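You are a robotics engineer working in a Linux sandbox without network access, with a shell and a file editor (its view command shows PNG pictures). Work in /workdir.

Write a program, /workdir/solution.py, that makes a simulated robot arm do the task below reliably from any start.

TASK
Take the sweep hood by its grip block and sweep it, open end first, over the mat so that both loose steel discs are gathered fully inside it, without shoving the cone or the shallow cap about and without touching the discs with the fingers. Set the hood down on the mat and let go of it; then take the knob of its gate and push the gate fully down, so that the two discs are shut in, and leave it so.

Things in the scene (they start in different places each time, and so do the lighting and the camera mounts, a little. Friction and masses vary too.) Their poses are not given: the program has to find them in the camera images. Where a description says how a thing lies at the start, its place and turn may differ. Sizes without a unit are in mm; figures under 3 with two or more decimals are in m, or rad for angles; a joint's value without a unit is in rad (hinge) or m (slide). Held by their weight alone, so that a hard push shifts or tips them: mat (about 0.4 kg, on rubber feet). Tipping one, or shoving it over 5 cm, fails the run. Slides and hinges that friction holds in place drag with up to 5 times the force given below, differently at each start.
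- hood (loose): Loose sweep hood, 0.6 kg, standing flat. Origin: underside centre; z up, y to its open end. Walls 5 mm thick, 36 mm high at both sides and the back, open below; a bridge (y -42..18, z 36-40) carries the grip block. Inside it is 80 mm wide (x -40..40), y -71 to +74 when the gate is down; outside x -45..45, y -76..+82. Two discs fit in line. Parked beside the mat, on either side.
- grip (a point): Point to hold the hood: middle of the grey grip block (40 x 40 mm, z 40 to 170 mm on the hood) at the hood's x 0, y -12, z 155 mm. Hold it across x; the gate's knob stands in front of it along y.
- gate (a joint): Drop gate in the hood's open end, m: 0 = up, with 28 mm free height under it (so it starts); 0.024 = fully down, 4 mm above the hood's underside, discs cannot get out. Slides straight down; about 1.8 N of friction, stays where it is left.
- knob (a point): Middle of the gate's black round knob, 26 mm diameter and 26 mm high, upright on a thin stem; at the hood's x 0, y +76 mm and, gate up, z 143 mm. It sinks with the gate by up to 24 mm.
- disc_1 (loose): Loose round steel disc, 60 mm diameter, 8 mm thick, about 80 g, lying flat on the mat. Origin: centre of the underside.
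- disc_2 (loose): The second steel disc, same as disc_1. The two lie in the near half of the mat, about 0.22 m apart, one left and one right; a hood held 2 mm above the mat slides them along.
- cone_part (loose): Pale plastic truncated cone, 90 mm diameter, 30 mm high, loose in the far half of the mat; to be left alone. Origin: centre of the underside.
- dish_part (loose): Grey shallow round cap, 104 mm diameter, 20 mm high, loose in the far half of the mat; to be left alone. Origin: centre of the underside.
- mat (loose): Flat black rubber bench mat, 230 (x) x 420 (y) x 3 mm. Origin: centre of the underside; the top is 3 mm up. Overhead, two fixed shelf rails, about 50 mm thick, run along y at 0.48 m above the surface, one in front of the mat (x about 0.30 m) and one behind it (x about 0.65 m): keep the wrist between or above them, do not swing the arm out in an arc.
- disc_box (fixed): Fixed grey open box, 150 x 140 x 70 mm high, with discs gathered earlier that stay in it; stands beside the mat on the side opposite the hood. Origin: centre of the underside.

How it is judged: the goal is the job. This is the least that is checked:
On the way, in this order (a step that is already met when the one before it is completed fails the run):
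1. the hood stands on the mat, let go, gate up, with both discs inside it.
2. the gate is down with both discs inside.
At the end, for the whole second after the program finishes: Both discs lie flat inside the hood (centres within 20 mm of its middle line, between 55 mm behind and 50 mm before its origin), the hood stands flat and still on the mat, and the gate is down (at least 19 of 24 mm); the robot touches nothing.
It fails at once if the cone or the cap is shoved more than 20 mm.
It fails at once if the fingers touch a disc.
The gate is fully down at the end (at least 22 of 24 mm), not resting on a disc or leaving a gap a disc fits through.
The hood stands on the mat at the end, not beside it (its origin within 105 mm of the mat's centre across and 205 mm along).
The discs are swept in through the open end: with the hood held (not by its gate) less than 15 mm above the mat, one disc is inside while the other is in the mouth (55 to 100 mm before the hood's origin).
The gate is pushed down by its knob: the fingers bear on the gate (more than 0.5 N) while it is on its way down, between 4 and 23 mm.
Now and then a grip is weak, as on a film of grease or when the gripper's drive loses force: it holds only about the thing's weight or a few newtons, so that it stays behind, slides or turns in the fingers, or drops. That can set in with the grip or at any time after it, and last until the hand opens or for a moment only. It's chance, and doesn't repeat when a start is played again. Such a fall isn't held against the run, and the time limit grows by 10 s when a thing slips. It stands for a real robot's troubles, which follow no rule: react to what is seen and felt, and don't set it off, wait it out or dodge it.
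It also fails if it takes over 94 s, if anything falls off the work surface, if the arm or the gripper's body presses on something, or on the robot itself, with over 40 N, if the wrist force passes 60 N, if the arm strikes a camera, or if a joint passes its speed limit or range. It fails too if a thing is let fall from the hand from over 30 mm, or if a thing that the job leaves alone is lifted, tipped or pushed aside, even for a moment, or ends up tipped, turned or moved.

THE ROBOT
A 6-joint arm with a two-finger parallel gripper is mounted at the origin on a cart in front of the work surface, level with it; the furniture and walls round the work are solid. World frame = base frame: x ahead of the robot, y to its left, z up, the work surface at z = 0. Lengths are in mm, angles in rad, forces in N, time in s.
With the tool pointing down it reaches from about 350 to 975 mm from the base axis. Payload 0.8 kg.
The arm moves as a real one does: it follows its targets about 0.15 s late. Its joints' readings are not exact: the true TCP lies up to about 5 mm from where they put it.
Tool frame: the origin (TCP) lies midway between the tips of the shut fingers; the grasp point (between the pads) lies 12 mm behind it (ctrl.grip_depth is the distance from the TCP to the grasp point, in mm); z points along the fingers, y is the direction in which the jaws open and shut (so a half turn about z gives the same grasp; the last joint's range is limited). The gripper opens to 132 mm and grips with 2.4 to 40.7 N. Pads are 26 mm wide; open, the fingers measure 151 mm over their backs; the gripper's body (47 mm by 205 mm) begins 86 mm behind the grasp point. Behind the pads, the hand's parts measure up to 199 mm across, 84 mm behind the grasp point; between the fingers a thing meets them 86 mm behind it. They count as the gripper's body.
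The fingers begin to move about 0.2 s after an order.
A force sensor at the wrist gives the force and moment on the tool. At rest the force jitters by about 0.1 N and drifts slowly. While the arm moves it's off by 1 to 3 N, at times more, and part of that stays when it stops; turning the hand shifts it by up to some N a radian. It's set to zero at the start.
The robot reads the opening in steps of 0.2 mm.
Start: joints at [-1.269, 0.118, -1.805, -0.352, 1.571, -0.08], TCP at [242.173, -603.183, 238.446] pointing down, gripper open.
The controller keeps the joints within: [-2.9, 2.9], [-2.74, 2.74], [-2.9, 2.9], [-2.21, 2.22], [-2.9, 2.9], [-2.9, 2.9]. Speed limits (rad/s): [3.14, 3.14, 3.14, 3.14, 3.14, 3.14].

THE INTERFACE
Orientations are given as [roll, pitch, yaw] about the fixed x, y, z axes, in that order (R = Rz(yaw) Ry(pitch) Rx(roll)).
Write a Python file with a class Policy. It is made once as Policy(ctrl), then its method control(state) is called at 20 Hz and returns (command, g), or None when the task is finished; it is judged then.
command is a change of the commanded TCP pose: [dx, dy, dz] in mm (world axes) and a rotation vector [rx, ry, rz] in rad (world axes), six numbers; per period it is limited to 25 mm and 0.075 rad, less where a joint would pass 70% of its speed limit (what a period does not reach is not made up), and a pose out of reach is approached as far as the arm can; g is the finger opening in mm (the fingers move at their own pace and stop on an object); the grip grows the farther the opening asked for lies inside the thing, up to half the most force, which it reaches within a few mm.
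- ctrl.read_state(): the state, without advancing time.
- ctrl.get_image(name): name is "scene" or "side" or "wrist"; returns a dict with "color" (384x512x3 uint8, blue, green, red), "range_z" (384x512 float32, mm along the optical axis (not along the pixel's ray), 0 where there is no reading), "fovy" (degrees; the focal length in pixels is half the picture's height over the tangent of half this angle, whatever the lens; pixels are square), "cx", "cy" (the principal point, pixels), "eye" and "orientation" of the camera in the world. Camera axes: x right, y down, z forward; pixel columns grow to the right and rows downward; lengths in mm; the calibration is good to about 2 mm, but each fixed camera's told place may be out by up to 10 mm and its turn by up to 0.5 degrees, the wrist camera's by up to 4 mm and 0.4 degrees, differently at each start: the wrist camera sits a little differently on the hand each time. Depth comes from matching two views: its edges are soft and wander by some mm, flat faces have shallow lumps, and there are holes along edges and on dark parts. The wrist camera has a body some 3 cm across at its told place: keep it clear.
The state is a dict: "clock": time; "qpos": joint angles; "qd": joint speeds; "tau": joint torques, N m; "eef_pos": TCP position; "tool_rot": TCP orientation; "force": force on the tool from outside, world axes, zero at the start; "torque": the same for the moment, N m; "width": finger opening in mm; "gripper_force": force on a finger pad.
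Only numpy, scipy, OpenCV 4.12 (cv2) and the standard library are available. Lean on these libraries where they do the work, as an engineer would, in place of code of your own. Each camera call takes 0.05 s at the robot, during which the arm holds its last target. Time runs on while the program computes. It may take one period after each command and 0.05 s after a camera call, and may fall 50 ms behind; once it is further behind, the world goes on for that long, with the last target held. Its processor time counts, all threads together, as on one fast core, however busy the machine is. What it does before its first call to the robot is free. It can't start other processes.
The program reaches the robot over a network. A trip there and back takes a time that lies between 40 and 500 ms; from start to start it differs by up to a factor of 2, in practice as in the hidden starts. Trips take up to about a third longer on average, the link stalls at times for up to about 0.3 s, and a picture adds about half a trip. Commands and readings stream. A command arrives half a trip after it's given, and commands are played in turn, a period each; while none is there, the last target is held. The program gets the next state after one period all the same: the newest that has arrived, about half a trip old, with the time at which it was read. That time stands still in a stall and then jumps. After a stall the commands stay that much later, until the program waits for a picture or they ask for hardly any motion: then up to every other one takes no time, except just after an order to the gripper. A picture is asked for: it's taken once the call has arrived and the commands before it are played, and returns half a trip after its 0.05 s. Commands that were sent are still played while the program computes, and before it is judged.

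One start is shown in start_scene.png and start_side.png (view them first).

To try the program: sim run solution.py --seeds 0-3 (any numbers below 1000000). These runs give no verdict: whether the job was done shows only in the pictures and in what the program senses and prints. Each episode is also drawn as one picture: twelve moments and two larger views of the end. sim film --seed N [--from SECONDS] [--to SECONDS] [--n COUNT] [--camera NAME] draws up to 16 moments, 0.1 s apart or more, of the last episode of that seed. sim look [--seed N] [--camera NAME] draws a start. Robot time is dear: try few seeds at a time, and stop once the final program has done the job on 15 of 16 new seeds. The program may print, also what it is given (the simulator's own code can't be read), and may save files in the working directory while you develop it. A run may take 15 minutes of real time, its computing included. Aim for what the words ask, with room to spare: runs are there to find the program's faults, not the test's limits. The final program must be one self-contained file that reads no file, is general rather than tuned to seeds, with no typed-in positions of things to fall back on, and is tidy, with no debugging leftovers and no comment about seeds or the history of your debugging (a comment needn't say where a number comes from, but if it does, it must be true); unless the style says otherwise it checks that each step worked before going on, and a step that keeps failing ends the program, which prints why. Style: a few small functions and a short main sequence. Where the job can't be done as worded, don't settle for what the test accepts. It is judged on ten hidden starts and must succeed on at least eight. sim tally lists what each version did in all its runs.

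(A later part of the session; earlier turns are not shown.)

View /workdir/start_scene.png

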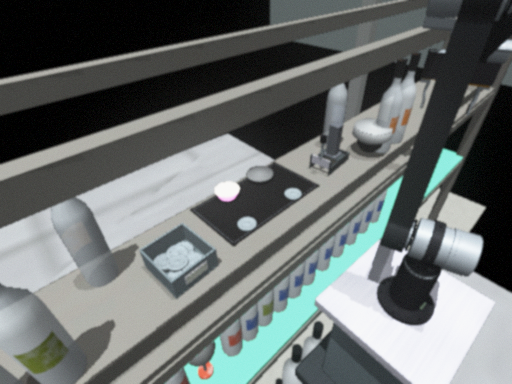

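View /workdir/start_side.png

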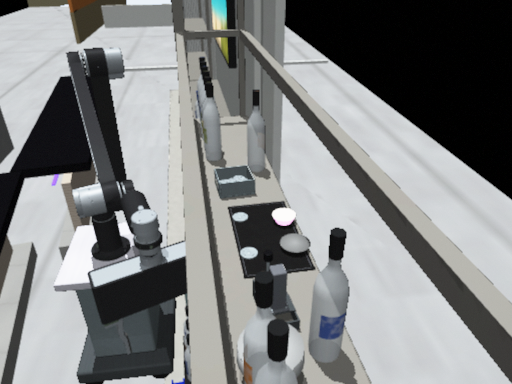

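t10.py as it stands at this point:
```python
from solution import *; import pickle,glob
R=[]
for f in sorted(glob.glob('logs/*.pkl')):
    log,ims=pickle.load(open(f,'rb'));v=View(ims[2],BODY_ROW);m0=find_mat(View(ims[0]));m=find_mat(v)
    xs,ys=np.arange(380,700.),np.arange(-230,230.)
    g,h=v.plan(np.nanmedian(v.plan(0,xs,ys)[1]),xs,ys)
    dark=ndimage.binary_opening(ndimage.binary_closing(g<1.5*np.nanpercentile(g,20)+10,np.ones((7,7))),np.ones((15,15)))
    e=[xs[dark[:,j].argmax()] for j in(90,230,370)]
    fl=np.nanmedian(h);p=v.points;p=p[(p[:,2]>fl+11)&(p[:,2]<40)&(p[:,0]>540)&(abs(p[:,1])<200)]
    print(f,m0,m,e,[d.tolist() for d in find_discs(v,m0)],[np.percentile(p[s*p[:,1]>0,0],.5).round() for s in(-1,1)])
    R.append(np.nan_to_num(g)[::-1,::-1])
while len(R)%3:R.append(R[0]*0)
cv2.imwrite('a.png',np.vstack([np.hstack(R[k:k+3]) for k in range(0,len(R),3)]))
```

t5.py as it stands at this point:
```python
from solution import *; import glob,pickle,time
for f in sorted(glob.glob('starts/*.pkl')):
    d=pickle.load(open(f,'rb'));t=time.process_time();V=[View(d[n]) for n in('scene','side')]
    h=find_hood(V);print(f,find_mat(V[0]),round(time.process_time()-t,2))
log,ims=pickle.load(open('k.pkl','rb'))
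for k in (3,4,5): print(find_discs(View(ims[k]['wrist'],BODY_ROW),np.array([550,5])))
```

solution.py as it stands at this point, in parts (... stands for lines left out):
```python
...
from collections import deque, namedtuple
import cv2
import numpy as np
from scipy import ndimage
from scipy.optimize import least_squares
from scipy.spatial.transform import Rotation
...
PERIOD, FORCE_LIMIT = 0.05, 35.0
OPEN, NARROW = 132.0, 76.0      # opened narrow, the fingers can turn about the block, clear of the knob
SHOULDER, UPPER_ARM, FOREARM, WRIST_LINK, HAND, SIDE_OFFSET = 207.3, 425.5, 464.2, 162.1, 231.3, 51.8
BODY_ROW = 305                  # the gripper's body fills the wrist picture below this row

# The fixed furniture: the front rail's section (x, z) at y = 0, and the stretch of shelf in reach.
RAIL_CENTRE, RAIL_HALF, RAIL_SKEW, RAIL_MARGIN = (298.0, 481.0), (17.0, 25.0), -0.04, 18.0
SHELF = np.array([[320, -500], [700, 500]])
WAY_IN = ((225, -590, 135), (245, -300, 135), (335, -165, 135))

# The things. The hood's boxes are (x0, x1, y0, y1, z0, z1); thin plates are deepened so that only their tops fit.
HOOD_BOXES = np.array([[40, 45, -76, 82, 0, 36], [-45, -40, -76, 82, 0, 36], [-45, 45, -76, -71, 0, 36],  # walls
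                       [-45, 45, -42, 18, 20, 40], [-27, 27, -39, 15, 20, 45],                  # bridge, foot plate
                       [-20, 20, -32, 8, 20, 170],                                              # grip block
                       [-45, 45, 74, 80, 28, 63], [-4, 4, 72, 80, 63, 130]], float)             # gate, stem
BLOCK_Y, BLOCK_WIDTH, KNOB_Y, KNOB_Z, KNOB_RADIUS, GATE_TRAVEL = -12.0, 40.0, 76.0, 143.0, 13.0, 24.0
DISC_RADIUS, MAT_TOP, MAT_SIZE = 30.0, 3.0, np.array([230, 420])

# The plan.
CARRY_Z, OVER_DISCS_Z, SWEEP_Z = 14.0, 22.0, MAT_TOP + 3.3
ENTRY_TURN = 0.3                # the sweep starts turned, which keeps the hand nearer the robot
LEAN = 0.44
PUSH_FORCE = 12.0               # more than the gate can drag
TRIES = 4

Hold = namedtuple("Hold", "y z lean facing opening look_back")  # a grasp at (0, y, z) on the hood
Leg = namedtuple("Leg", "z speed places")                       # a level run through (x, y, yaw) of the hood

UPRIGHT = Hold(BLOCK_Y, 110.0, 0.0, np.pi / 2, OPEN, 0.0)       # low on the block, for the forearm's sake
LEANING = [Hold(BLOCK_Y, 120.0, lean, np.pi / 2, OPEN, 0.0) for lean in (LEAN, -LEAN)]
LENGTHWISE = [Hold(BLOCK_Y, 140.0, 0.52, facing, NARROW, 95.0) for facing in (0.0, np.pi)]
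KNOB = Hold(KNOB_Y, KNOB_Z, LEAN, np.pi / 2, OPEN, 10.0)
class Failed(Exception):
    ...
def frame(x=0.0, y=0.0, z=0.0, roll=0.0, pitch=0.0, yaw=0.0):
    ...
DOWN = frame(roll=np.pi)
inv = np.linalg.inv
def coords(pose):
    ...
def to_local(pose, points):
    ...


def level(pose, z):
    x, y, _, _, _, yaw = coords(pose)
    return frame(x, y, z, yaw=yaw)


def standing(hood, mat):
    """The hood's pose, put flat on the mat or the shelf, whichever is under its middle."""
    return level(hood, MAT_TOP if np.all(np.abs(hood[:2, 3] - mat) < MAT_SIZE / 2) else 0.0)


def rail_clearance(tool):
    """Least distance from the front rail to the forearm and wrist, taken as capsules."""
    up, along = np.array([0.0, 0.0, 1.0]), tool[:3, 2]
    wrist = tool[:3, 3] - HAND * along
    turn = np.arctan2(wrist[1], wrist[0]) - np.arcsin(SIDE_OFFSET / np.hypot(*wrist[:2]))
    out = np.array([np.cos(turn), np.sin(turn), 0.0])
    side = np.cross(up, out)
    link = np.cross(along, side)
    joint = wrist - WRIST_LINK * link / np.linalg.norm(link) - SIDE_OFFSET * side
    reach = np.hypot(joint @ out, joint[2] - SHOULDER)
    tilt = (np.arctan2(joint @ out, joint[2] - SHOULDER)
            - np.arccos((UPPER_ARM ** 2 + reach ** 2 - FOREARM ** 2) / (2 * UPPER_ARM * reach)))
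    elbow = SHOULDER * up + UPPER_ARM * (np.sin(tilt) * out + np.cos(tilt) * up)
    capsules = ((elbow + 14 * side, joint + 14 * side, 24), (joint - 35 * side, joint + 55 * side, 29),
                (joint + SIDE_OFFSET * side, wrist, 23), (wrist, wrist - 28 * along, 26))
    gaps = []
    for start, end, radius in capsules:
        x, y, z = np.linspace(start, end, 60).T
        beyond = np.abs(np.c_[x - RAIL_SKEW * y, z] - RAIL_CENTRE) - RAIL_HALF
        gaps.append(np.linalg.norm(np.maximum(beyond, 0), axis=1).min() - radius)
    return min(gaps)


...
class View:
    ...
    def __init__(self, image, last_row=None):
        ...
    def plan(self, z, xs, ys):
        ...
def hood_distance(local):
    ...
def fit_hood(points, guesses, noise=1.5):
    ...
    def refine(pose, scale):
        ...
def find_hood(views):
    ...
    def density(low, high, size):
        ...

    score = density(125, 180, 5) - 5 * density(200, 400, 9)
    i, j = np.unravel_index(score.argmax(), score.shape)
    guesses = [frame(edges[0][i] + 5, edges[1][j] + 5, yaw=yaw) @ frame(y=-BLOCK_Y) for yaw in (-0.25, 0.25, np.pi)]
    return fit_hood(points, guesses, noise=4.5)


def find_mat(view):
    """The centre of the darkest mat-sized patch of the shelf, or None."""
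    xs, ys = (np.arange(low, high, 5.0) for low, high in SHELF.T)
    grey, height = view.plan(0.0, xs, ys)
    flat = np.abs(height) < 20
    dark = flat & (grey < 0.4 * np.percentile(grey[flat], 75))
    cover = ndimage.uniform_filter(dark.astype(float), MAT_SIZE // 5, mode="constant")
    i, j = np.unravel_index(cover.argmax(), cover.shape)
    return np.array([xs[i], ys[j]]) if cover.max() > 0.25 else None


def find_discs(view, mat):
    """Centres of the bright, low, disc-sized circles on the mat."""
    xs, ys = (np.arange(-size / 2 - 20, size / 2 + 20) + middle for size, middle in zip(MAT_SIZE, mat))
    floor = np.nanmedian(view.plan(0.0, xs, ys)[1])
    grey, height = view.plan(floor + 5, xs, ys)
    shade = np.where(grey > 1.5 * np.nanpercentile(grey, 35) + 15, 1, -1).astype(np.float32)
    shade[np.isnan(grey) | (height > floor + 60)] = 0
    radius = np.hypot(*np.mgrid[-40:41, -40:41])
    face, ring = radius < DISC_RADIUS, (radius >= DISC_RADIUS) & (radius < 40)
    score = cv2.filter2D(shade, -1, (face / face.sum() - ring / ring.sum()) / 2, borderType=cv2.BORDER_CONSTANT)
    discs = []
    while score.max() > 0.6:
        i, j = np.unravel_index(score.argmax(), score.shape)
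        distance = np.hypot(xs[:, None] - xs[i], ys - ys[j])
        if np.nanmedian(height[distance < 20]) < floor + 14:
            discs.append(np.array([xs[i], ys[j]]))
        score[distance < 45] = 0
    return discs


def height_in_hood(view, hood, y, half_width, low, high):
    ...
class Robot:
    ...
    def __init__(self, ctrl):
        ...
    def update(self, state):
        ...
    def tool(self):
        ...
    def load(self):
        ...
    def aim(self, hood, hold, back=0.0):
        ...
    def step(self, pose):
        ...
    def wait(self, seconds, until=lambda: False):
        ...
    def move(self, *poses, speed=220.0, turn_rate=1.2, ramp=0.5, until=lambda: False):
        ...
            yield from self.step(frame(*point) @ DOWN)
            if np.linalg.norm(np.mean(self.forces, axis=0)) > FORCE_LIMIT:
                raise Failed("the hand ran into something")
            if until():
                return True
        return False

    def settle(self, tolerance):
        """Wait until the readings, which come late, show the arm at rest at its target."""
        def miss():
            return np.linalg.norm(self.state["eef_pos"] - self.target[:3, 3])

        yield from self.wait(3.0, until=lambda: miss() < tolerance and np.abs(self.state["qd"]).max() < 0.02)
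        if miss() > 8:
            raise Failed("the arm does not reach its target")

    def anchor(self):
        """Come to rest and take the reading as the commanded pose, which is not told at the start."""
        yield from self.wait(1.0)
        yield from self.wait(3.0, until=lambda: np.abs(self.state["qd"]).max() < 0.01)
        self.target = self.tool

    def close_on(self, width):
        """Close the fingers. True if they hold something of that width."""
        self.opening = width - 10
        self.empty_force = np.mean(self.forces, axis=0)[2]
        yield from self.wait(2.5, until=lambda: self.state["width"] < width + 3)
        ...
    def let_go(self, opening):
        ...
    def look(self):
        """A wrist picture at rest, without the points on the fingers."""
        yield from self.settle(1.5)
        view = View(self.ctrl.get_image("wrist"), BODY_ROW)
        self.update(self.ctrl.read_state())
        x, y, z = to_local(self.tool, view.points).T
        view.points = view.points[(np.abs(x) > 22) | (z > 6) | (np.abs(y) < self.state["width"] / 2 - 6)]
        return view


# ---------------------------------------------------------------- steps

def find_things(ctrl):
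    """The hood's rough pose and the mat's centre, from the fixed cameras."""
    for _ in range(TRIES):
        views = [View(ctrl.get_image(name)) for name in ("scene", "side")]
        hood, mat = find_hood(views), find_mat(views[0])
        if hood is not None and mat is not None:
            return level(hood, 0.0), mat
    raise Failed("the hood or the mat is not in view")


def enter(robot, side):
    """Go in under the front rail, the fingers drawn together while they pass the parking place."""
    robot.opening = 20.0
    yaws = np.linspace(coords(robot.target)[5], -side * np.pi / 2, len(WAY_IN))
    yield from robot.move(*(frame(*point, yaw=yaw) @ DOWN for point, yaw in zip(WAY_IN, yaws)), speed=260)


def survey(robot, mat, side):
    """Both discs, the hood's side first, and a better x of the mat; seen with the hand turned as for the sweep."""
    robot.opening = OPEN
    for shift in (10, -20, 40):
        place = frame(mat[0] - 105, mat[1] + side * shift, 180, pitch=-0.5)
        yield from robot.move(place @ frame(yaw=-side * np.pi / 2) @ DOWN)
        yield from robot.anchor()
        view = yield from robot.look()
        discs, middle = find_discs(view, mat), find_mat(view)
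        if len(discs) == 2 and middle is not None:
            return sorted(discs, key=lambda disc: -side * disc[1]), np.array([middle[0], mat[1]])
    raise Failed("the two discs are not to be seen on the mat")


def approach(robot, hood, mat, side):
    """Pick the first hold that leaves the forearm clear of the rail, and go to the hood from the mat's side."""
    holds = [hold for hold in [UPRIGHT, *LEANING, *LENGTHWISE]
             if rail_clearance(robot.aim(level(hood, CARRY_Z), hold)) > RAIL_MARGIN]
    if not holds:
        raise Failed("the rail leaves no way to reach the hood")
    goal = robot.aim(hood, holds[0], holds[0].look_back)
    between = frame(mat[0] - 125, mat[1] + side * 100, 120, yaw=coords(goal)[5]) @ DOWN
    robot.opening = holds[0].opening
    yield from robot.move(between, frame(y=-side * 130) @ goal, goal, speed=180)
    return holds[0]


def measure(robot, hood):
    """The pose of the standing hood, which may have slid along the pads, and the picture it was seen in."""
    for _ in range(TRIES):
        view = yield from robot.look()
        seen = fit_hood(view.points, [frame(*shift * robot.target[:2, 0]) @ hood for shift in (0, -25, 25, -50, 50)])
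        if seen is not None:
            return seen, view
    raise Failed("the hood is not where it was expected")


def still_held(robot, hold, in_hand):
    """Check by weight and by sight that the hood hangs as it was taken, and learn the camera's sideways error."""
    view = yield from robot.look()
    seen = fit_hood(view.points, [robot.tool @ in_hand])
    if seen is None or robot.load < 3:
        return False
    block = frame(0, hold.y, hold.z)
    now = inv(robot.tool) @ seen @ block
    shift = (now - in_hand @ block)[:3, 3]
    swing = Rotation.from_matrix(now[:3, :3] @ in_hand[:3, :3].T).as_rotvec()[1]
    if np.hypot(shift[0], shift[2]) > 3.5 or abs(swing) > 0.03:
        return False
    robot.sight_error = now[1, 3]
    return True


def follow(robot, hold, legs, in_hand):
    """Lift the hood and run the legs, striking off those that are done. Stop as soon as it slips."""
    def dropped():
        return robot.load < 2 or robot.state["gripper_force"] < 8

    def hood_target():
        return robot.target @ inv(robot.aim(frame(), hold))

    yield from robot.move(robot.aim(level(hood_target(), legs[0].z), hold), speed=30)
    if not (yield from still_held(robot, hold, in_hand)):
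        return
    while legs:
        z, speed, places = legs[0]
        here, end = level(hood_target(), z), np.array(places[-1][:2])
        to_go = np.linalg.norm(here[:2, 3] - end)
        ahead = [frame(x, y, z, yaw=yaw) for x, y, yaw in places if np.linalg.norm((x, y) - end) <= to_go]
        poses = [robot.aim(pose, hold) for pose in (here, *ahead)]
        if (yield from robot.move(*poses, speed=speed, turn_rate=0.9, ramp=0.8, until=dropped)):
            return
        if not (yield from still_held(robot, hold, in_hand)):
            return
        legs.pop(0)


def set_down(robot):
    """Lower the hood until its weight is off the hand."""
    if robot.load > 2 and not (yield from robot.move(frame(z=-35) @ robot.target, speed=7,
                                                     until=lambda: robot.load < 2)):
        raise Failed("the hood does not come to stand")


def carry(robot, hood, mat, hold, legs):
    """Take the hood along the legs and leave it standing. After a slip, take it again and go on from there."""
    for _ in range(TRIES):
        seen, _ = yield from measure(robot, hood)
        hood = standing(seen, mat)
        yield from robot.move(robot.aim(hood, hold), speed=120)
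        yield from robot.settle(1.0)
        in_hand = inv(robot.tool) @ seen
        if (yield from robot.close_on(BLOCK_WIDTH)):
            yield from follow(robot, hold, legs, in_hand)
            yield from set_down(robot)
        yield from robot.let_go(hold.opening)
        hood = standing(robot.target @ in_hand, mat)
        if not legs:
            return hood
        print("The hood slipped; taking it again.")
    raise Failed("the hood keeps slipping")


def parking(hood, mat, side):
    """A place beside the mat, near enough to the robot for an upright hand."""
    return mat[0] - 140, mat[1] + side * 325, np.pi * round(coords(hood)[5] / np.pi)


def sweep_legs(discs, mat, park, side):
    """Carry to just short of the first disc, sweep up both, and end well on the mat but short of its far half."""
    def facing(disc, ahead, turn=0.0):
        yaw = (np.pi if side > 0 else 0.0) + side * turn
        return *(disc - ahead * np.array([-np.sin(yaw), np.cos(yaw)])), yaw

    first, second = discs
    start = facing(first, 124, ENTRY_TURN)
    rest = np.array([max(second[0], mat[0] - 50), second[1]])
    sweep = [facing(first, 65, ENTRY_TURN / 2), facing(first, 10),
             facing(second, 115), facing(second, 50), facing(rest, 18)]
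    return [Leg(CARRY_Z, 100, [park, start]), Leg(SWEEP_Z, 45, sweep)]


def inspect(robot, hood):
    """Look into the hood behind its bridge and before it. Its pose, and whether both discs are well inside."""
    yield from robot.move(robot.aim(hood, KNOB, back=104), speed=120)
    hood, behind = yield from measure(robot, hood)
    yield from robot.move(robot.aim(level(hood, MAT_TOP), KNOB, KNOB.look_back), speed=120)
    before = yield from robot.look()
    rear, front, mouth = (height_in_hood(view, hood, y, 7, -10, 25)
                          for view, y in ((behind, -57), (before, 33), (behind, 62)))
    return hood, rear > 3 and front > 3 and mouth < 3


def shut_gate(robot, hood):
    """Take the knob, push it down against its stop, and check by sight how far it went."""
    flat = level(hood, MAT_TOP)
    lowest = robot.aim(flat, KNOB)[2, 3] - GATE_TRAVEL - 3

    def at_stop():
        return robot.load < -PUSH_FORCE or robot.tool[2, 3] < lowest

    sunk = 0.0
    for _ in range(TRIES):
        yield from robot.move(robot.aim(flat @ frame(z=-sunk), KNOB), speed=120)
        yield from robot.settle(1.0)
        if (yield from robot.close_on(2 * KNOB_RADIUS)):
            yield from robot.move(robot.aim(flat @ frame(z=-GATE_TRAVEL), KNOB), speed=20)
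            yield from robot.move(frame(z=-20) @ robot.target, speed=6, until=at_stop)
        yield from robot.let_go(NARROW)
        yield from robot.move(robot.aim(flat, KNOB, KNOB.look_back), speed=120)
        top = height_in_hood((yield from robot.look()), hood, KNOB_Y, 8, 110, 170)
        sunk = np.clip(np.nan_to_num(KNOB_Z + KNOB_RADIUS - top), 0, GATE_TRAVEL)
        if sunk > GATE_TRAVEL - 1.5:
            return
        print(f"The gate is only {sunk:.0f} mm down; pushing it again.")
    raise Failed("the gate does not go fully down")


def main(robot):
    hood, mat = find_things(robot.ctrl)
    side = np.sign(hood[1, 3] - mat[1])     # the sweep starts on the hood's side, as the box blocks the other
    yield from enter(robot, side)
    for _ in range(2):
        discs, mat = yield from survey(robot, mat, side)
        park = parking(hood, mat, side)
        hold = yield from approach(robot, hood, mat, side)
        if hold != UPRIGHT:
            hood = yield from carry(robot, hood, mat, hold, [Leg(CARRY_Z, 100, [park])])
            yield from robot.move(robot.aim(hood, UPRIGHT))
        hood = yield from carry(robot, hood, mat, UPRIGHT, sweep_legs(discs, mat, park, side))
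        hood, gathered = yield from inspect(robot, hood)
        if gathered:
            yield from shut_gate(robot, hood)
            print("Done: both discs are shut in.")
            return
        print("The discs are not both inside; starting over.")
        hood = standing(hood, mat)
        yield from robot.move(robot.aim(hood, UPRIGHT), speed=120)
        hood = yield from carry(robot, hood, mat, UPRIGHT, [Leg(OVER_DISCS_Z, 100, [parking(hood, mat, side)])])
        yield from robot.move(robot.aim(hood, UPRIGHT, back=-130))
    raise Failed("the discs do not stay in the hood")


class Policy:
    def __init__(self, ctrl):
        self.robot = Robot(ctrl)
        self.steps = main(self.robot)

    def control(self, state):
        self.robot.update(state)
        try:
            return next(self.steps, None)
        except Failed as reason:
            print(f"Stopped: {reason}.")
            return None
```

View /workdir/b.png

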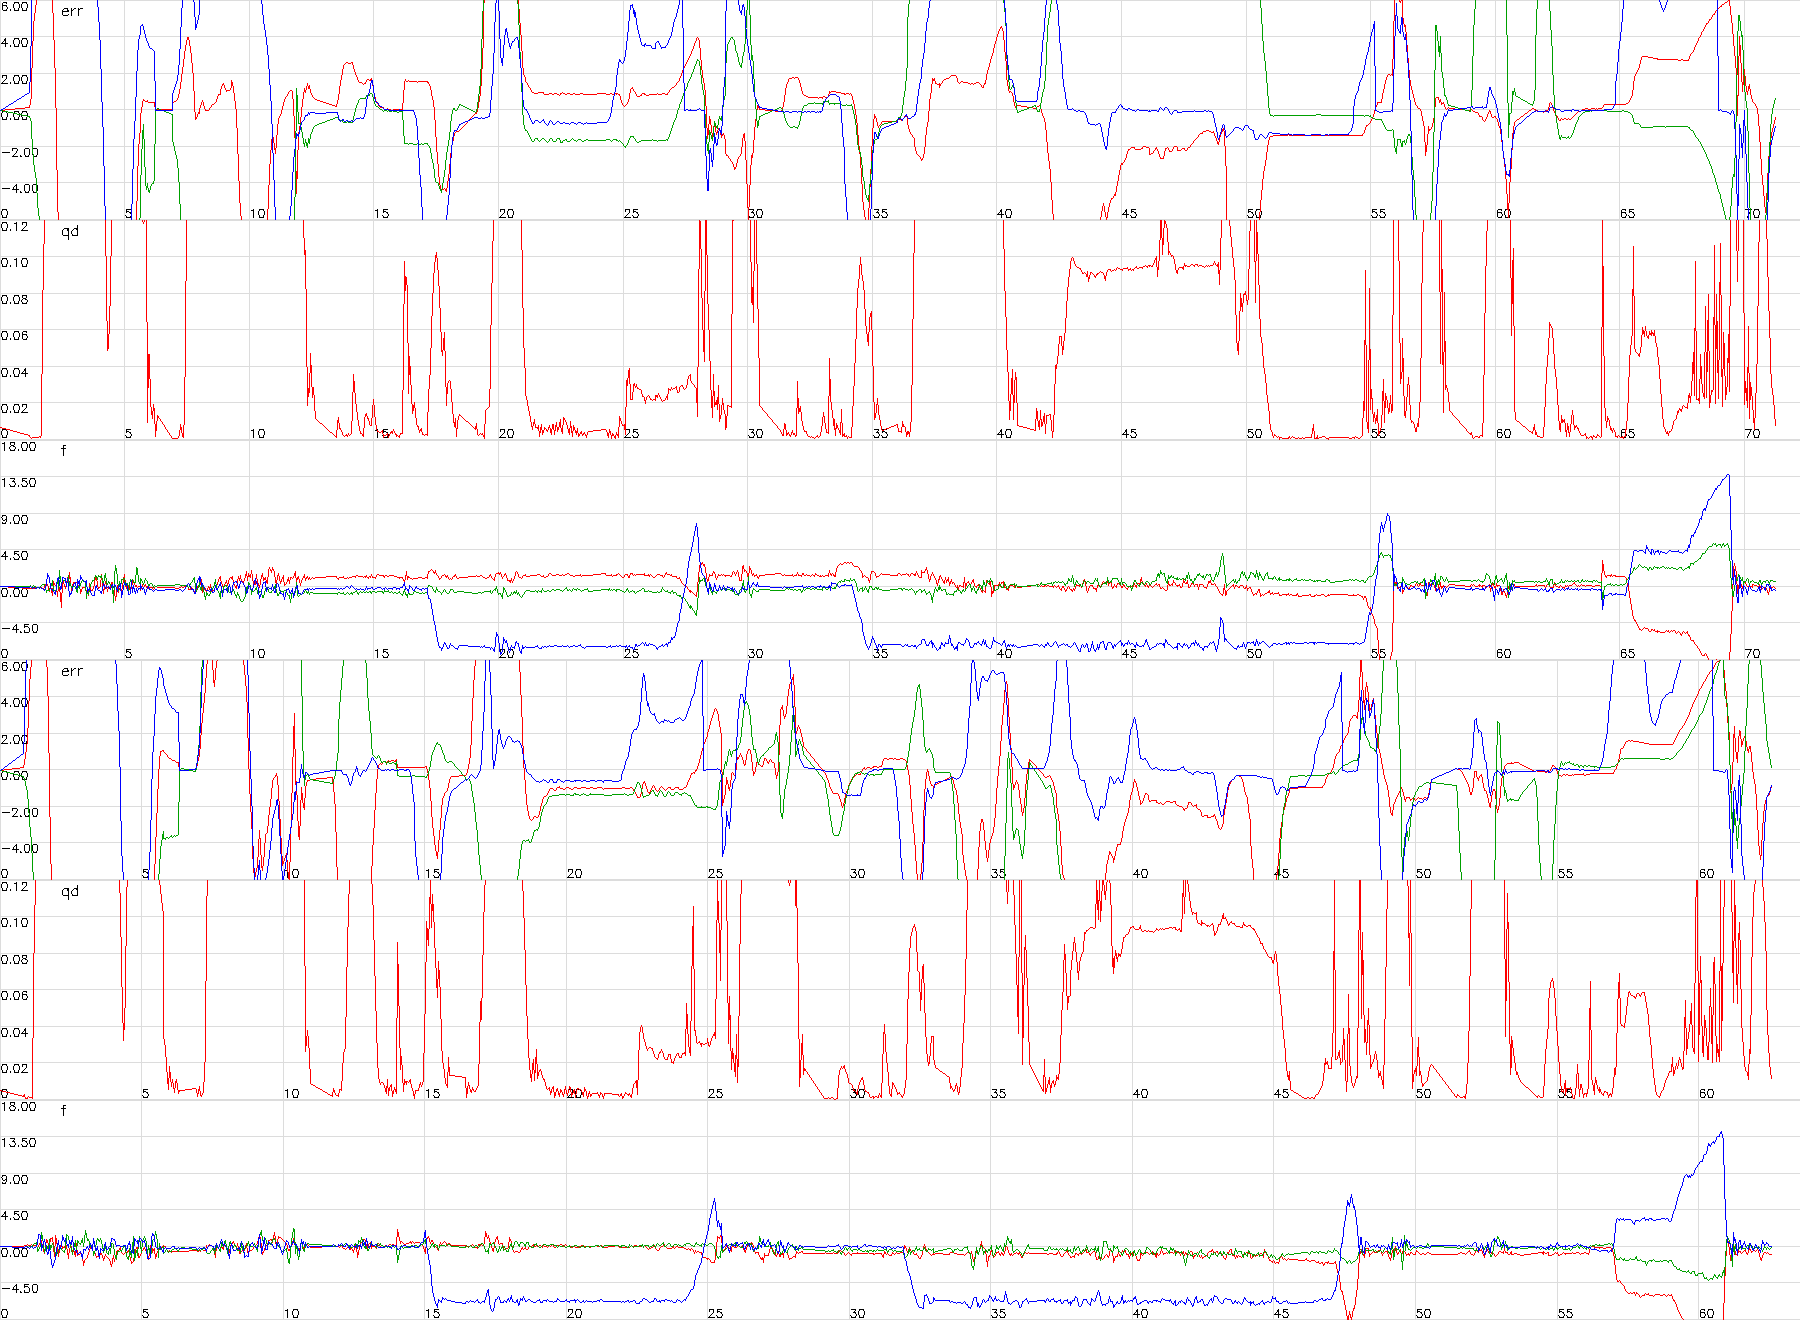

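```bash
cd /workdir; python3 - <<'E'
s=open('solution.py').read()
def rep(a,b):
    global s
    assert s.count(a)==1,a
    s=s.replace(a,b)
def between(a,b,new):
    global s
    i=s.index(a);j=s.index(b,i);s=s[:i]+new+s[j:]
rep("WAY_IN = ((225, -590, 135), (245, -300, 135), (335, -165, 135))",
    "WAY_IN = ((225, -590, 135), (235, -290, 135), (325, -130, 135))\nNEAR_X = 405.0                  # here an upright hand is clear of the rail and the hood is well on the shelf")
between("CARRY_Z, OVER","LEAN = 0.44","CARRY_Z, OVER_DISCS_Z, SWEEP_Z = 14.0, 19.0, MAT_TOP + 3.3\n")
between("Hold = namedtuple","UPRIGHT =",'''# A grasp at (0, y, z) on the hood, the hand leaning towards `facing`; it is looked at from `look_back` short of it.
Hold = namedtuple("Hold", "y z lean facing opening look_back")
# A level run of the hood through places; after a slip on it, the leg `rewind` is run first, if there is one.
Leg = namedtuple("Leg", "z speed places rewind", defaults=[None])

''')
between("def standing(","def rail_clearance","")
between("def find_mat(","def find_discs",'''def find_mat(view, cell=4.0):
    """The pose of the mat-shaped patch that best covers the dark part of the shelf, or None."""
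    xs, ys = (np.arange(low, high, cell) for low, high in SHELF.T)
    grey, height = view.plan(0.0, xs, ys)
    flat = np.abs(height) < 20
    dark = (flat * np.where(grey < 0.4 * np.percentile(grey[flat], 80), 1, -1)).astype(np.float32)
    grid = cell * np.dstack([*np.mgrid[-60:61, -60:61], np.zeros((121, 121))])
    yaws = np.arange(-0.5, 0.5, 0.02)
    shapes = [np.all(np.abs(to_local(frame(yaw=yaw), grid)[..., :2]) < MAT_SIZE / 2, axis=2) for yaw in yaws]
    cover = np.array([cv2.filter2D(dark, -1, shape / shape.sum(), borderType=cv2.BORDER_CONSTANT) for shape in shapes])
    k, i, j = np.unravel_index(cover.argmax(), cover.shape)
    return frame(xs[i], ys[j], yaw=yaws[k]) if cover.max() > 0.2 else None


''')
rep("xs, ys = (np.arange(-size / 2 - 20, size / 2 + 20) + middle for size, middle in zip(MAT_SIZE, mat))",
    "xs, ys = (np.arange(-size / 2 - 50, size / 2 + 50) + middle for size, middle in zip(MAT_SIZE, mat[:2, 3]))")
rep("        if np.nanmedian(height[distance < 20]) < floor + 14:\n",
    "        on_mat = np.all(np.abs(to_local(mat, np.array([xs[i], ys[j], 0]))[:2]) < MAT_SIZE / 2)\n        if on_mat and np.nanmedian(height[distance < 20]) < floor + 14:\n")
rep("shade = np.where(grey > 1.5 * np.nanpercentile(grey, 35) + 15, 1, -1)","shade = np.where(grey > 1.5 * np.nanpercentile(grey, 25) + 15, 1, -1)")
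between("    def settle(","    def anchor",'''    def settle(self, tolerance):
        """Wait until the readings, which come late, show the arm at rest at its target. True if they do."""
        def there():
            miss = np.linalg.norm(self.state["eef_pos"] - self.target[:3, 3])
            return miss < tolerance and np.abs(self.state["qd"]).max() < 0.02

        return (yield from self.wait(2.5, until=there))

    def reach(self, pose):
        """Move to a pose close by, from which to close the fingers."""
        yield from self.move(pose, speed=120)
        if not ((yield from self.settle(1.2)) or (yield from self.settle(4.0))):
            raise Failed("the arm does not reach its target")

''')
rep("self.settle(1.5)","self.settle(3.0)")
between("def find_things","class Policy",'''def find_things(ctrl):
    """The rough poses of the hood and the mat, from the fixed cameras."""
    for _ in range(TRIES):
        views = [View(ctrl.get_image(name)) for name in ("scene", "side")]
        hood, mat = find_hood(views), find_mat(views[0])
        if hood is not None and mat is not None:
            return level(hood, 0.0), mat
    raise Failed("the hood or the mat is not in view")


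def enter(robot, side):
    """Go in under the front rail, the fingers drawn together while they pass the parking place."""
    robot.opening = 20.0
    yaws = np.linspace(coords(robot.target)[5], -side * np.pi / 2, len(WAY_IN))
    yield from robot.move(*(frame(*point, yaw=yaw) @ DOWN for point, yaw in zip(WAY_IN, yaws)), speed=260)


def survey(robot, mat, side):
    """Both discs, the hood's side first, and the mat's pose; seen with the hand turned as for the sweep."""
    robot.opening = OPEN
    for shift in (10, -20, 40):
        place = frame(NEAR_X + 35, mat[1, 3] + side * shift, 180, pitch=-0.5)
        yield from robot.move(place @ frame(yaw=-side * np.pi / 2) @ DOWN)
        yield from robot.anchor()
        view = yield from robot.look()
        discs, seen = find_discs(view, mat), find_mat(view)
        if len(discs) == 2 and seen is not None:
            return sorted(discs, key=lambda disc: -side * disc[1]), seen
    raise Failed("the two discs are not to be seen on the mat")


def approach(robot, hood, mat, side):
    """Pick the first hold that leaves the forearm clear of the rail, and go to the hood from the mat's side."""
    holds = [hold for hold in [UPRIGHT, *LEANING, *LENGTHWISE]
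             if rail_clearance(robot.aim(level(hood, CARRY_Z), hold)) > RAIL_MARGIN]
    if not holds:
        raise Failed("the rail leaves no way to reach the hood")
    goal = robot.aim(hood, holds[0], holds[0].look_back)
    between = frame(NEAR_X + 15, mat[1, 3] + side * 100, 120, yaw=coords(goal)[5]) @ DOWN
    robot.opening = holds[0].opening
    yield from robot.move(between, frame(y=-side * 130) @ goal, goal, speed=180)
    return holds[0]


def measure(robot, hood):
    """The pose of the standing hood, which may have slid along the pads, and the picture it was seen in."""
    for _ in range(TRIES):
        view = yield from robot.look()
        seen = fit_hood(view.points, [frame(*shift * robot.target[:2, 0]) @ hood for shift in (0, -25, 25, -50, 50)])
        if seen is not None:
            return seen, view
    raise Failed("the hood is not where it was expected")


def still_held(robot, hold, in_hand):
    """Check by weight and by sight that the hood hangs as it was taken, and learn the camera's sideways error."""
    view = yield from robot.look()
    seen = fit_hood(view.points, [robot.tool @ in_hand])
    if seen is None or robot.load < 3:
        return False
    block = frame(0, hold.y, hold.z)
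    now = inv(robot.tool) @ seen @ block
    shift = (now - in_hand @ block)[:3, 3]
    swing = Rotation.from_matrix(now[:3, :3] @ in_hand[:3, :3].T).as_rotvec()[1]
    if np.hypot(shift[0], shift[2]) > 3.5 or abs(swing) > 0.03:
        return False
    robot.sight_error = now[1, 3]
    return True


def follow(robot, hold, legs, in_hand):
    """Lift the hood and run the legs, striking off those that are done. Stop as soon as it slips."""
    def dropped():
        return robot.load < 2 or robot.state["gripper_force"] < 8

    def here():
        return level(robot.target @ inv(robot.aim(frame(), hold)), legs[0].z)

    yield from robot.move(robot.aim(here(), hold), speed=30)
    while legs and (yield from still_held(robot, hold, in_hand)):
        z, speed, places, _ = legs[0]
        to_go = [np.linalg.norm(pose[:2, 3] - places[-1][:2, 3]) for pose in (here(), *places)]
        ahead = [place for place, distance in zip(places, to_go[1:]) if distance <= to_go[0]]
        poses = [robot.aim(level(pose, z), hold) for pose in (here(), *ahead)]
        if (yield from robot.move(*poses, speed=speed, turn_rate=0.9, ramp=0.8, until=dropped)):
            return
        done = legs.pop(0)
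        if legs and not (yield from still_held(robot, hold, in_hand)):
            legs.insert(0, done)
            return


def set_down(robot):
    """Lower the hood until its weight is off the hand."""
    def standing():
        return robot.load < 2

    if not standing() and not (yield from robot.move(frame(z=-35) @ robot.target, speed=7, until=standing)):
        raise Failed("the hood does not come to stand")


def carry(robot, hood, hold, legs):
    """Take the hood, which stands flat, along the legs and let go of it. After a slip, take it as it then lies."""
    seen, _ = yield from measure(robot, hood)
    correction = inv(seen) @ level(seen, hood[2, 3])    # the error in the height and tilt that are seen
    for _ in range(TRIES):
        yield from robot.reach(robot.aim(seen @ correction, hold))
        in_hand = inv(robot.tool) @ seen
        if (yield from robot.close_on(BLOCK_WIDTH)):
            yield from follow(robot, hold, legs, in_hand)
            yield from set_down(robot)
        yield from robot.let_go(hold.opening)
        hood = level(robot.target @ in_hand, 0.0)
        if not legs:
            return hood
        print("The hood slipped; taking it again.")
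        if legs[0].rewind:
            legs.insert(0, legs[0].rewind)
        seen, _ = yield from measure(robot, hood)
    raise Failed("the hood keeps slipping")


def parking(hood, mat, side):
    """A place beside the mat from which the hood can be taken upright and turned."""
    return frame(NEAR_X, mat[1, 3] + side * 325, yaw=np.pi * round(coords(hood)[5] / np.pi))


def sweep_legs(robot, discs, mat, park, side):
    """Carry to just short of the first disc, sweep along the line through both, and draw in from the mat's edge."""
    first, second = discs
    heading = np.arctan2(*(second - first)[::-1]) - np.pi / 2

    def facing(disc, ahead, turn=0.0):
        return frame(*disc, yaw=heading + side * turn) @ frame(y=-ahead)

    for turn in (0.0, 0.15, 0.3, 0.45):     # a start that is turned lies nearer the robot
        start = facing(first, 124, turn)
        if rail_clearance(robot.aim(level(start, OVER_DISCS_Z), UPRIGHT)) > RAIL_MARGIN:
            break
    entry, end = [facing(first, 65, turn / 2), facing(first, 10)], facing(second, 18)
    x, y, _ = to_local(mat, end[:3, 3])
    rest = mat @ frame(max(x, -50), y, yaw=0.0 if side < 0 else np.pi)
    rewind = Leg(OVER_DISCS_Z, 100, [*entry[::-1], start])  # a slipping hood can ride over a disc and leave it behind
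    return [Leg(CARRY_Z, 100, [park, start]), Leg(SWEEP_Z, 45, [*entry, end], rewind), Leg(SWEEP_Z, 30, [rest])]


def look_at_knob(robot, hood):
    """The height of the knob's top, and the picture, which also shows the front of the hood."""
    yield from robot.move(robot.aim(level(hood, MAT_TOP), KNOB, KNOB.look_back), speed=120)
    view = yield from robot.look()
    return height_in_hood(view, hood, KNOB_Y, 8, 110, 170), view


def inspect(robot, hood):
    """Look in behind and before the bridge. The hood's pose, the knob's height, and whether both discs are in."""
    yield from robot.move(robot.aim(level(hood, MAT_TOP), KNOB, back=104), speed=120)
    hood, behind = yield from measure(robot, hood)
    top, before = yield from look_at_knob(robot, hood)
    rear, front, mouth = (height_in_hood(view, hood, y, 7, -10, 25)
                          for view, y in ((behind, -57), (before, 33), (behind, 62)))
    return hood, top, rear > 3 and front > 3 and mouth < 3


def shut_gate(robot, hood, top):
    """Take the knob, push it down against its stop, and check by sight how far it went."""
    def at_stop():
        return robot.load < -PUSH_FORCE or robot.tool[2, 3] < grasp[2, 3] - GATE_TRAVEL - 3

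    grasp = robot.aim(level(hood, MAT_TOP), KNOB)
    up = top if abs(top - KNOB_Z - KNOB_RADIUS) < 2.5 else KNOB_Z + KNOB_RADIUS
    for _ in range(TRIES):
        yield from robot.reach(frame(z=-np.clip(np.nan_to_num(up - top), 0, GATE_TRAVEL)) @ grasp)
        if (yield from robot.close_on(2 * KNOB_RADIUS)):
            yield from robot.move(frame(z=-GATE_TRAVEL) @ grasp, speed=20)
            yield from robot.move(frame(z=-20) @ robot.target, speed=6, until=at_stop)
        yield from robot.let_go(NARROW)
        top, _ = yield from look_at_knob(robot, hood)
        if up - top > GATE_TRAVEL - 1.2:
            return
        print(f"The gate is only {up - top:.0f} mm down; pushing it again.")
    raise Failed("the gate does not go fully down")


def gather(robot, hood, mat, side):
    """Find the discs and sweep them up, first fetching the hood nearer if the rail is in the way of an upright hand."""
    discs, mat = yield from survey(robot, mat, side)
    park = parking(hood, mat, side)
    hold = yield from approach(robot, hood, mat, side)
    if hold != UPRIGHT:
        hood = yield from carry(robot, hood, hold, [Leg(CARRY_Z, 100, [park])])
        yield from robot.move(robot.aim(hood, UPRIGHT))
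    return (yield from carry(robot, hood, UPRIGHT, sweep_legs(robot, discs, mat, park, side)))


def put_back(robot, hood, mat, side):
    """Park the hood beside the mat again and draw the hand off it."""
    hood = level(hood, MAT_TOP)
    yield from robot.move(robot.aim(hood, UPRIGHT), speed=120)
    hood = yield from carry(robot, hood, UPRIGHT, [Leg(OVER_DISCS_Z, 100, [parking(hood, mat, side)])])
    yield from robot.move(robot.aim(hood, UPRIGHT, back=-130))
    return hood


def main(robot):
    hood, mat = find_things(robot.ctrl)
    side = np.sign(hood[1, 3] - mat[1, 3])  # the sweep starts on the hood's side, as the box blocks the other
    yield from enter(robot, side)
    for attempt in range(2):
        if attempt:
            print("The discs are not both inside; starting over.")
            hood = yield from put_back(robot, hood, mat, side)
        hood = yield from gather(robot, hood, mat, side)
        hood, knob_top, both_inside = yield from inspect(robot, hood)
        if both_inside:
            yield from shut_gate(robot, hood, knob_top)
            print("Done: both discs are shut in.")
            return
    raise Failed("the discs do not stay in the hood")


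''')
rep('''    yield from robot.move(robot.aim(here(), hold), speed=30)
    while legs and (yield from still_held(robot, hold, in_hand)):
''','''    yield from robot.move(robot.aim(here(), hold), speed=30)
    held = yield from still_held(robot, hold, in_hand)
    while held and legs:
''')
rep('''        if (yield from robot.move(*poses, speed=speed, turn_rate=0.9, ramp=0.8, until=dropped)):
            return
        done = legs.pop(0)
        if legs and not (yield from still_held(robot, hold, in_hand)):
            legs.insert(0, done)
            return
''','''        held = not (yield from robot.move(*poses, speed=speed, turn_rate=0.9, ramp=0.8, until=dropped))
        if held and len(legs) > 1:          # after the last leg the hood is measured anew where it stands
            held = yield from still_held(robot, hold, in_hand)
        if held:
            legs.pop(0)
''')
open('solution.py','w').write(s)
E
cat > t10.py <<'E'
from solution import *; import pickle,glob,time
np.set_printoptions(suppress=True,precision=2,linewidth=160)
import solution as S
f2=cv2.filter2D
for f in sorted(glob.glob('logs/*.pkl')):
    log,ims=pickle.load(open(f,'rb'));v=View(ims[2],BODY_ROW);m0=find_mat(View(ims[0]));t=time.process_time();m=find_mat(v)
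    print(f,coords(m0)[[0,1,5]],coords(m)[[0,1,5]],[d.tolist() for d in find_discs(v,m0)],round(time.process_time()-t,2))
for f in sorted(glob.glob('starts/*.pkl')): print(coords(find_mat(View(pickle.load(open(f,'rb'))['scene'])))[[0,1,5]],end='')
E
OMP_NUM_THREADS=1 python3 t10.py
sed -i "s/r\[1\].tolist()))/coords(r[1])[[0,1,5]].round(2).tolist()))/; s/(r\[1\],_H))/(r[2],_H))/; s/_H\[3:\]/_H[4:]/" wrap.txt
```

```text
logs/518221.pkl [544.     4.    -0.02] [540.    -4.    -0.04] [[480.0, -101.0], [481.0, 117.0]] 0.15
logs/519133.pkl [540.   8.   0.] [540. -96.   0.] [[487.0, 137.0], [465.0, -115.0]] 0.14
logs/520381.pkl [540.    16.    -0.06] [540.    28.    -0.06] [[487.0, 138.0], [471.0, -95.0]] 0.14
logs/529425.pkl [548. -16.   0.] [540.  16.   0.] [[462.0, 99.0], [460.0, -122.0]] 0.14
logs/532257.pkl [560.    -4.    -0.04] [544.     8.    -0.04] [[468.0, -88.0], [478.0, 138.0]] 0.14
logs/542021.pkl [548.   4.   0.] [ 516.  -108.    -0.2] [[480.0, 138.0], [463.0, -93.0]] 0.14
logs/542795.pkl [564.     4.     0.04] [540.  24.   0.] [[484.0, -102.0], [464.0, 136.0]] 0.14
logs/545750.pkl [540.     0.    -0.04] [544.    12.    -0.06] [[475.0, -100.0], [479.0, 104.0]] 0.14
logs/545921.pkl [544.   4.   0.] [544. -16.   0.] [[477.0, -124.0], [466.0, 124.0]] 0.14
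logs/546040.pkl [552.     0.    -0.04] [544.   -12.    -0.06] [[495.0, -125.0], [499.0, 138.0]] 0.15
logs/549342.pkl [532.   8.   0.] [540.  12.   0.] [[474.0, 99.0], [470.0, -126.0]] 0.14
[540.   8.   0.][540.    16.    -0.06][536.  12.   0.][560.   0.   0.][540.     8.    -0.04][544.   4.   0.][548.     8.    -0.02][544.   0.   0.][548.   4.   0.][564.     4.     0.04][564.    -4.    -0.06][540.     0.    -0.04][552.     0.    -0.04][556.   4.   0.][560.  -4.   0.][544.   0.   0.][552.    -4.     0.02][548.    12.     0.06][544.    -8.    -0.06][536.    12.    -0.06]
```

```bash
cd /workdir; sed -i 's/np.percentile(grey\[flat\], 80), 1, -1))/np.percentile(grey[flat], 80), 1, -0.2))/' solution.py; OMP_NUM_THREADS=1 python3 t10.py
python3 - <<'E'
from solution import *; import pickle,glob
R=[]
for f in sorted(glob.glob('logs/*.pkl')):
    log,ims=pickle.load(open(f,'rb'));o=[]
    for v in (View(ims[0]),View(ims[2],BODY_ROW)):
        xs, ys = (np.arange(low, high, 4.) for low, high in SHELF.T)
        g,h=v.plan(0,xs,ys);fl=abs(h)<20;o.append(np.where(fl,np.where(g<.4*np.percentile(g[fl],80),0,255),128).astype(np.uint8))
    R.append(np.hstack(o))
R.append(R[0]*0);cv2.imwrite('a.png',np.vstack([np.hstack(R[k:k+3]) for k in range(0,12,3)]))
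E
```

View /workdir/a.png

```text
logs/518221.pkl [540.   4.   0.] [540.   4.   0.] [[480.0, -101.0], [481.0, 117.0]] 0.14
logs/519133.pkl [540.   8.   0.] [540.   0.   0.] [[487.0, 137.0], [465.0, -115.0]] 0.14
logs/520381.pkl [536.  16.   0.] [540.  16.   0.] [[487.0, 138.0], [471.0, -95.0]] 0.13
logs/529425.pkl [548. -16.   0.] [540.   4.   0.] [[462.0, 99.0], [460.0, -122.0]] 0.13
logs/532257.pkl [560.    -4.    -0.04] [544.     8.    -0.04] [[468.0, -88.0], [478.0, 138.0]] 0.13
logs/542021.pkl [548.   4.   0.] [536.  -4.   0.] [[480.0, 138.0], [463.0, -93.0]] 0.14
logs/542795.pkl [560.   0.   0.] [540.  16.   0.] [[484.0, -102.0], [464.0, 136.0]] 0.14
logs/545750.pkl [536.   0.   0.] [540.     0.    -0.06] [[475.0, -100.0], [479.0, 104.0]] 0.14
logs/545921.pkl [544.   4.   0.] [544.  -8.   0.] [[477.0, -124.0], [466.0, 124.0]] 0.14
logs/546040.pkl [552.     0.    -0.04] [540.  -4.   0.] [[495.0, -125.0], [499.0, 138.0]] 0.14
logs/549342.pkl [528.   0.   0.] [540.   4.   0.] [[474.0, 99.0], [470.0, -126.0]] 0.14
[540.   8.   0.][536.  16.   0.][536.  12.   0.][560.   0.   0.][536.     8.    -0.04][540.   4.   0.][548.     8.    -0.02][540.   0.   0.][548.   4.   0.][560.   0.   0.][552.  -4.   0.][536.   0.   0.][552.     0.    -0.04][556.   4.   0.][560.  -4.   0.][544.   0.   0.][548.  -4.   0.][544.  16.   0.][544.    -8.    -0.06][532.   8.   0.]
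```

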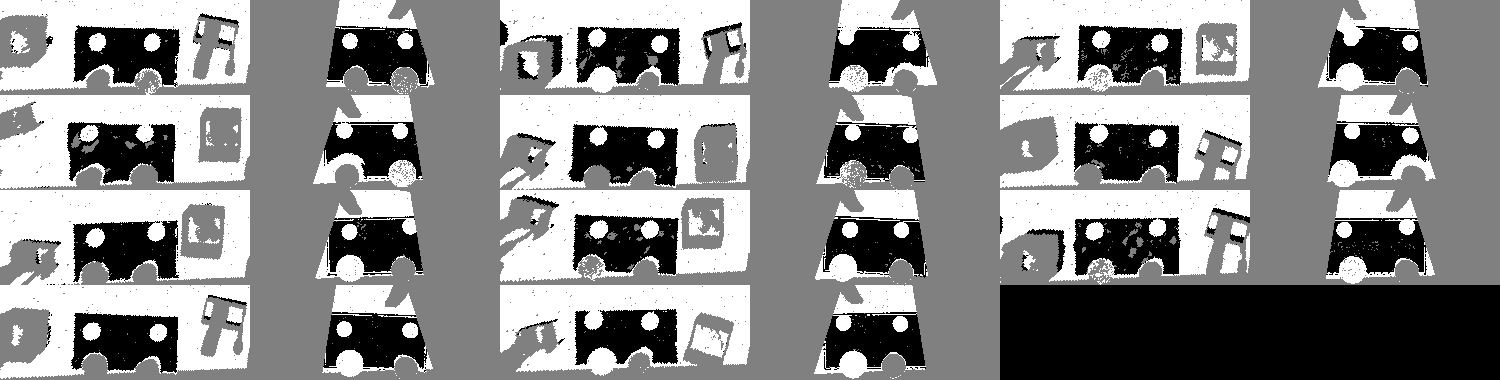

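```bash
cd /workdir; python3 - <<'E'
s=open('solution.py').read()
a="    shapes = [np.all(np.abs(to_local(frame(yaw=yaw), grid)[..., :2]) < MAT_SIZE / 2, axis=2) for yaw in yaws]\n"
assert a in s
s=s.replace(a,"""    depths = [(MAT_SIZE / 2 - np.abs(to_local(frame(yaw=yaw), grid)[..., :2])).min(2) for yaw in yaws]
    shapes = np.clip(np.array(depths) / cell + 0.5, 0, 1)
""").replace("grey[flat], 80)","grey[flat], 87)")
open('solution.py','w').write(s)
E
OMP_NUM_THREADS=1 python3 t10.py; cat solution.py wrap.txt > dev.py; sim run dev.py --seeds 25,113,121
```

```text
logs/518221.pkl [540.     4.    -0.04] [540.     8.    -0.04] [[480.0, -101.0], [481.0, 117.0]] 0.16
logs/519133.pkl [540.    12.    -0.04] [540.     0.    -0.02] [[487.0, 137.0], [465.0, -115.0]] 0.16
logs/520381.pkl [540.    16.    -0.04] [540.    16.    -0.06] [[487.0, 138.0], [471.0, -95.0]] 0.16
logs/529425.pkl [548.   -16.    -0.02] [540.   4.   0.] [[462.0, 99.0], [460.0, -122.0]] 0.16
logs/532257.pkl [556.    -4.    -0.04] [544.     8.    -0.04] [[468.0, -88.0], [478.0, 138.0]] 0.16
logs/542021.pkl [548.     4.    -0.02] [536.    -4.    -0.06] [[480.0, 138.0], [463.0, -93.0]] 0.16
logs/542795.pkl [560.     4.     0.02] [540.    12.     0.02] [[484.0, -102.0], [464.0, 136.0]] 0.16
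logs/545750.pkl [536.     0.    -0.04] [540.     4.    -0.06] [[475.0, -100.0], [479.0, 104.0]] 0.16
logs/545921.pkl [544.   4.   0.] [544.  -8.   0.] [[477.0, -124.0], [466.0, 124.0]] 0.16
logs/546040.pkl [552.     0.    -0.04] [544.     0.    -0.04] [[495.0, -125.0], [499.0, 138.0]] 0.16
logs/549342.pkl [532.     0.     0.02] [540.     0.     0.02] [[474.0, 99.0], [470.0, -126.0]] 0.16
[540.    12.    -0.04][540.    16.    -0.04][536.    16.    -0.02][560.   0.   0.][536.     8.    -0.04][544.     8.    -0.04][548.     8.    -0.02][544.     4.     0.02][548.     4.    -0.02][560.     4.     0.02][556.    -4.    -0.04][536.     0.    -0.04][552.     0.    -0.04][556.   4.   0.][560.  -4.   0.][544.     0.     0.02][552.    -4.     0.02][548.    16.     0.04][544.    -4.    -0.06][536.     8.    -0.04]seed 25: ran (52.53 s, 1.21 s of it while the program computed)
  peaks (forces smoothed over 0.04 s; joint_speed as a share of its limit): {'wrist_N': 15.48, 'joint_speed': 0.41}
  printed:
      6.8 survey ([[406.0, 128.0], [449.0, -94.0]], [476.0, 36.0, 0.2])
      11.8 approach (110.0, 0.0, 1.6, [414.9, 426.54, 0.2])
      13.0 measure ([417.2, 431.8, -2.9], [0.006, 0.015, 0.199])
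      17.4 still_held True load 5.0 [-3.4, 0.4, -0.3] [0.004, -0.001, -0.008]
      23.1 still_held True load 5.3 [-4.2, 1.0, -0.4] [0.001, -0.006, -0.008]
      32.3 still_held True load 5.4 [-3.9, 0.3, -0.3] [-0.002, -0.002, -0.015]
      34.9 set_down z 103.2 load 0.7
      38.0 measure ([449.6, -79.1, -1.0], [-0.0, -0.007, -2.936])
      40.6 inspect (np.True_, [156.2, 7.0, 6.8, 0.1])
      51.0 shut_gate [132.1]
    Done: both discs are shut in.
    /workdir/logs/520509.pkl min rail gap 15 at 5.2
seed 113: ran (47.96 s, 1.08 s of it while the program computed)
  peaks (forces smoothed over 0.04 s; joint_speed as a share of its limit): {'wrist_N': 19.76, 'joint_speed': 0.44}
  printed:
      6.9 survey ([[390.0, 197.0], [431.0, -34.0]], [472.0, 64.0, 0.1])
      11.4 approach (110.0, 0.0, 1.6, [392.55, 421.23, -0.23])
      12.4 measure ([398.5, 423.7, -2.9], [0.001, 0.01, -0.233])
      16.4 still_held True load 6.5 [0.5, -0.2, 0.4] [0.004, -0.012, 0.004]
      21.6 still_held True load 7.1 [-1.5, 0.6, 0.7] [0.001, -0.015, -0.001]
      30.8 still_held True load 7.0 [0.1, -0.3, 0.2] [0.002, -0.01, -0.001]
      33.2 set_down z 102.1 load 1.6
      36.2 measure ([431.9, -19.2, 1.7], [0.002, -0.011, -3.045])
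      38.7 inspect (np.True_, [155.7, 7.3, 6.7, -0.0])
      46.5 shut_gate [131.7]
    Done: both discs are shut in.
    /workdir/logs/557074.pkl min rail gap 15 at 5.1
seed 121: ran (13.33 s, 0.84 s of it while the program computed)
  peaks (forces smoothed over 0.04 s; joint_speed as a share of its limit): {'wrist_N': 2.06, 'joint_speed': 0.32}
  printed:
    Stopped: the two discs are not to be seen on the mat.
    /workdir/logs/534938.pkl min rail gap 15 at 5.2
seed 25 drawn, picture: /workdir/pics/film_36_25.png
seed 113 drawn, picture: /workdir/pics/film_36_113.png
seed 121 drawn, picture: /workdir/pics/film_36_121.png
3 run
```

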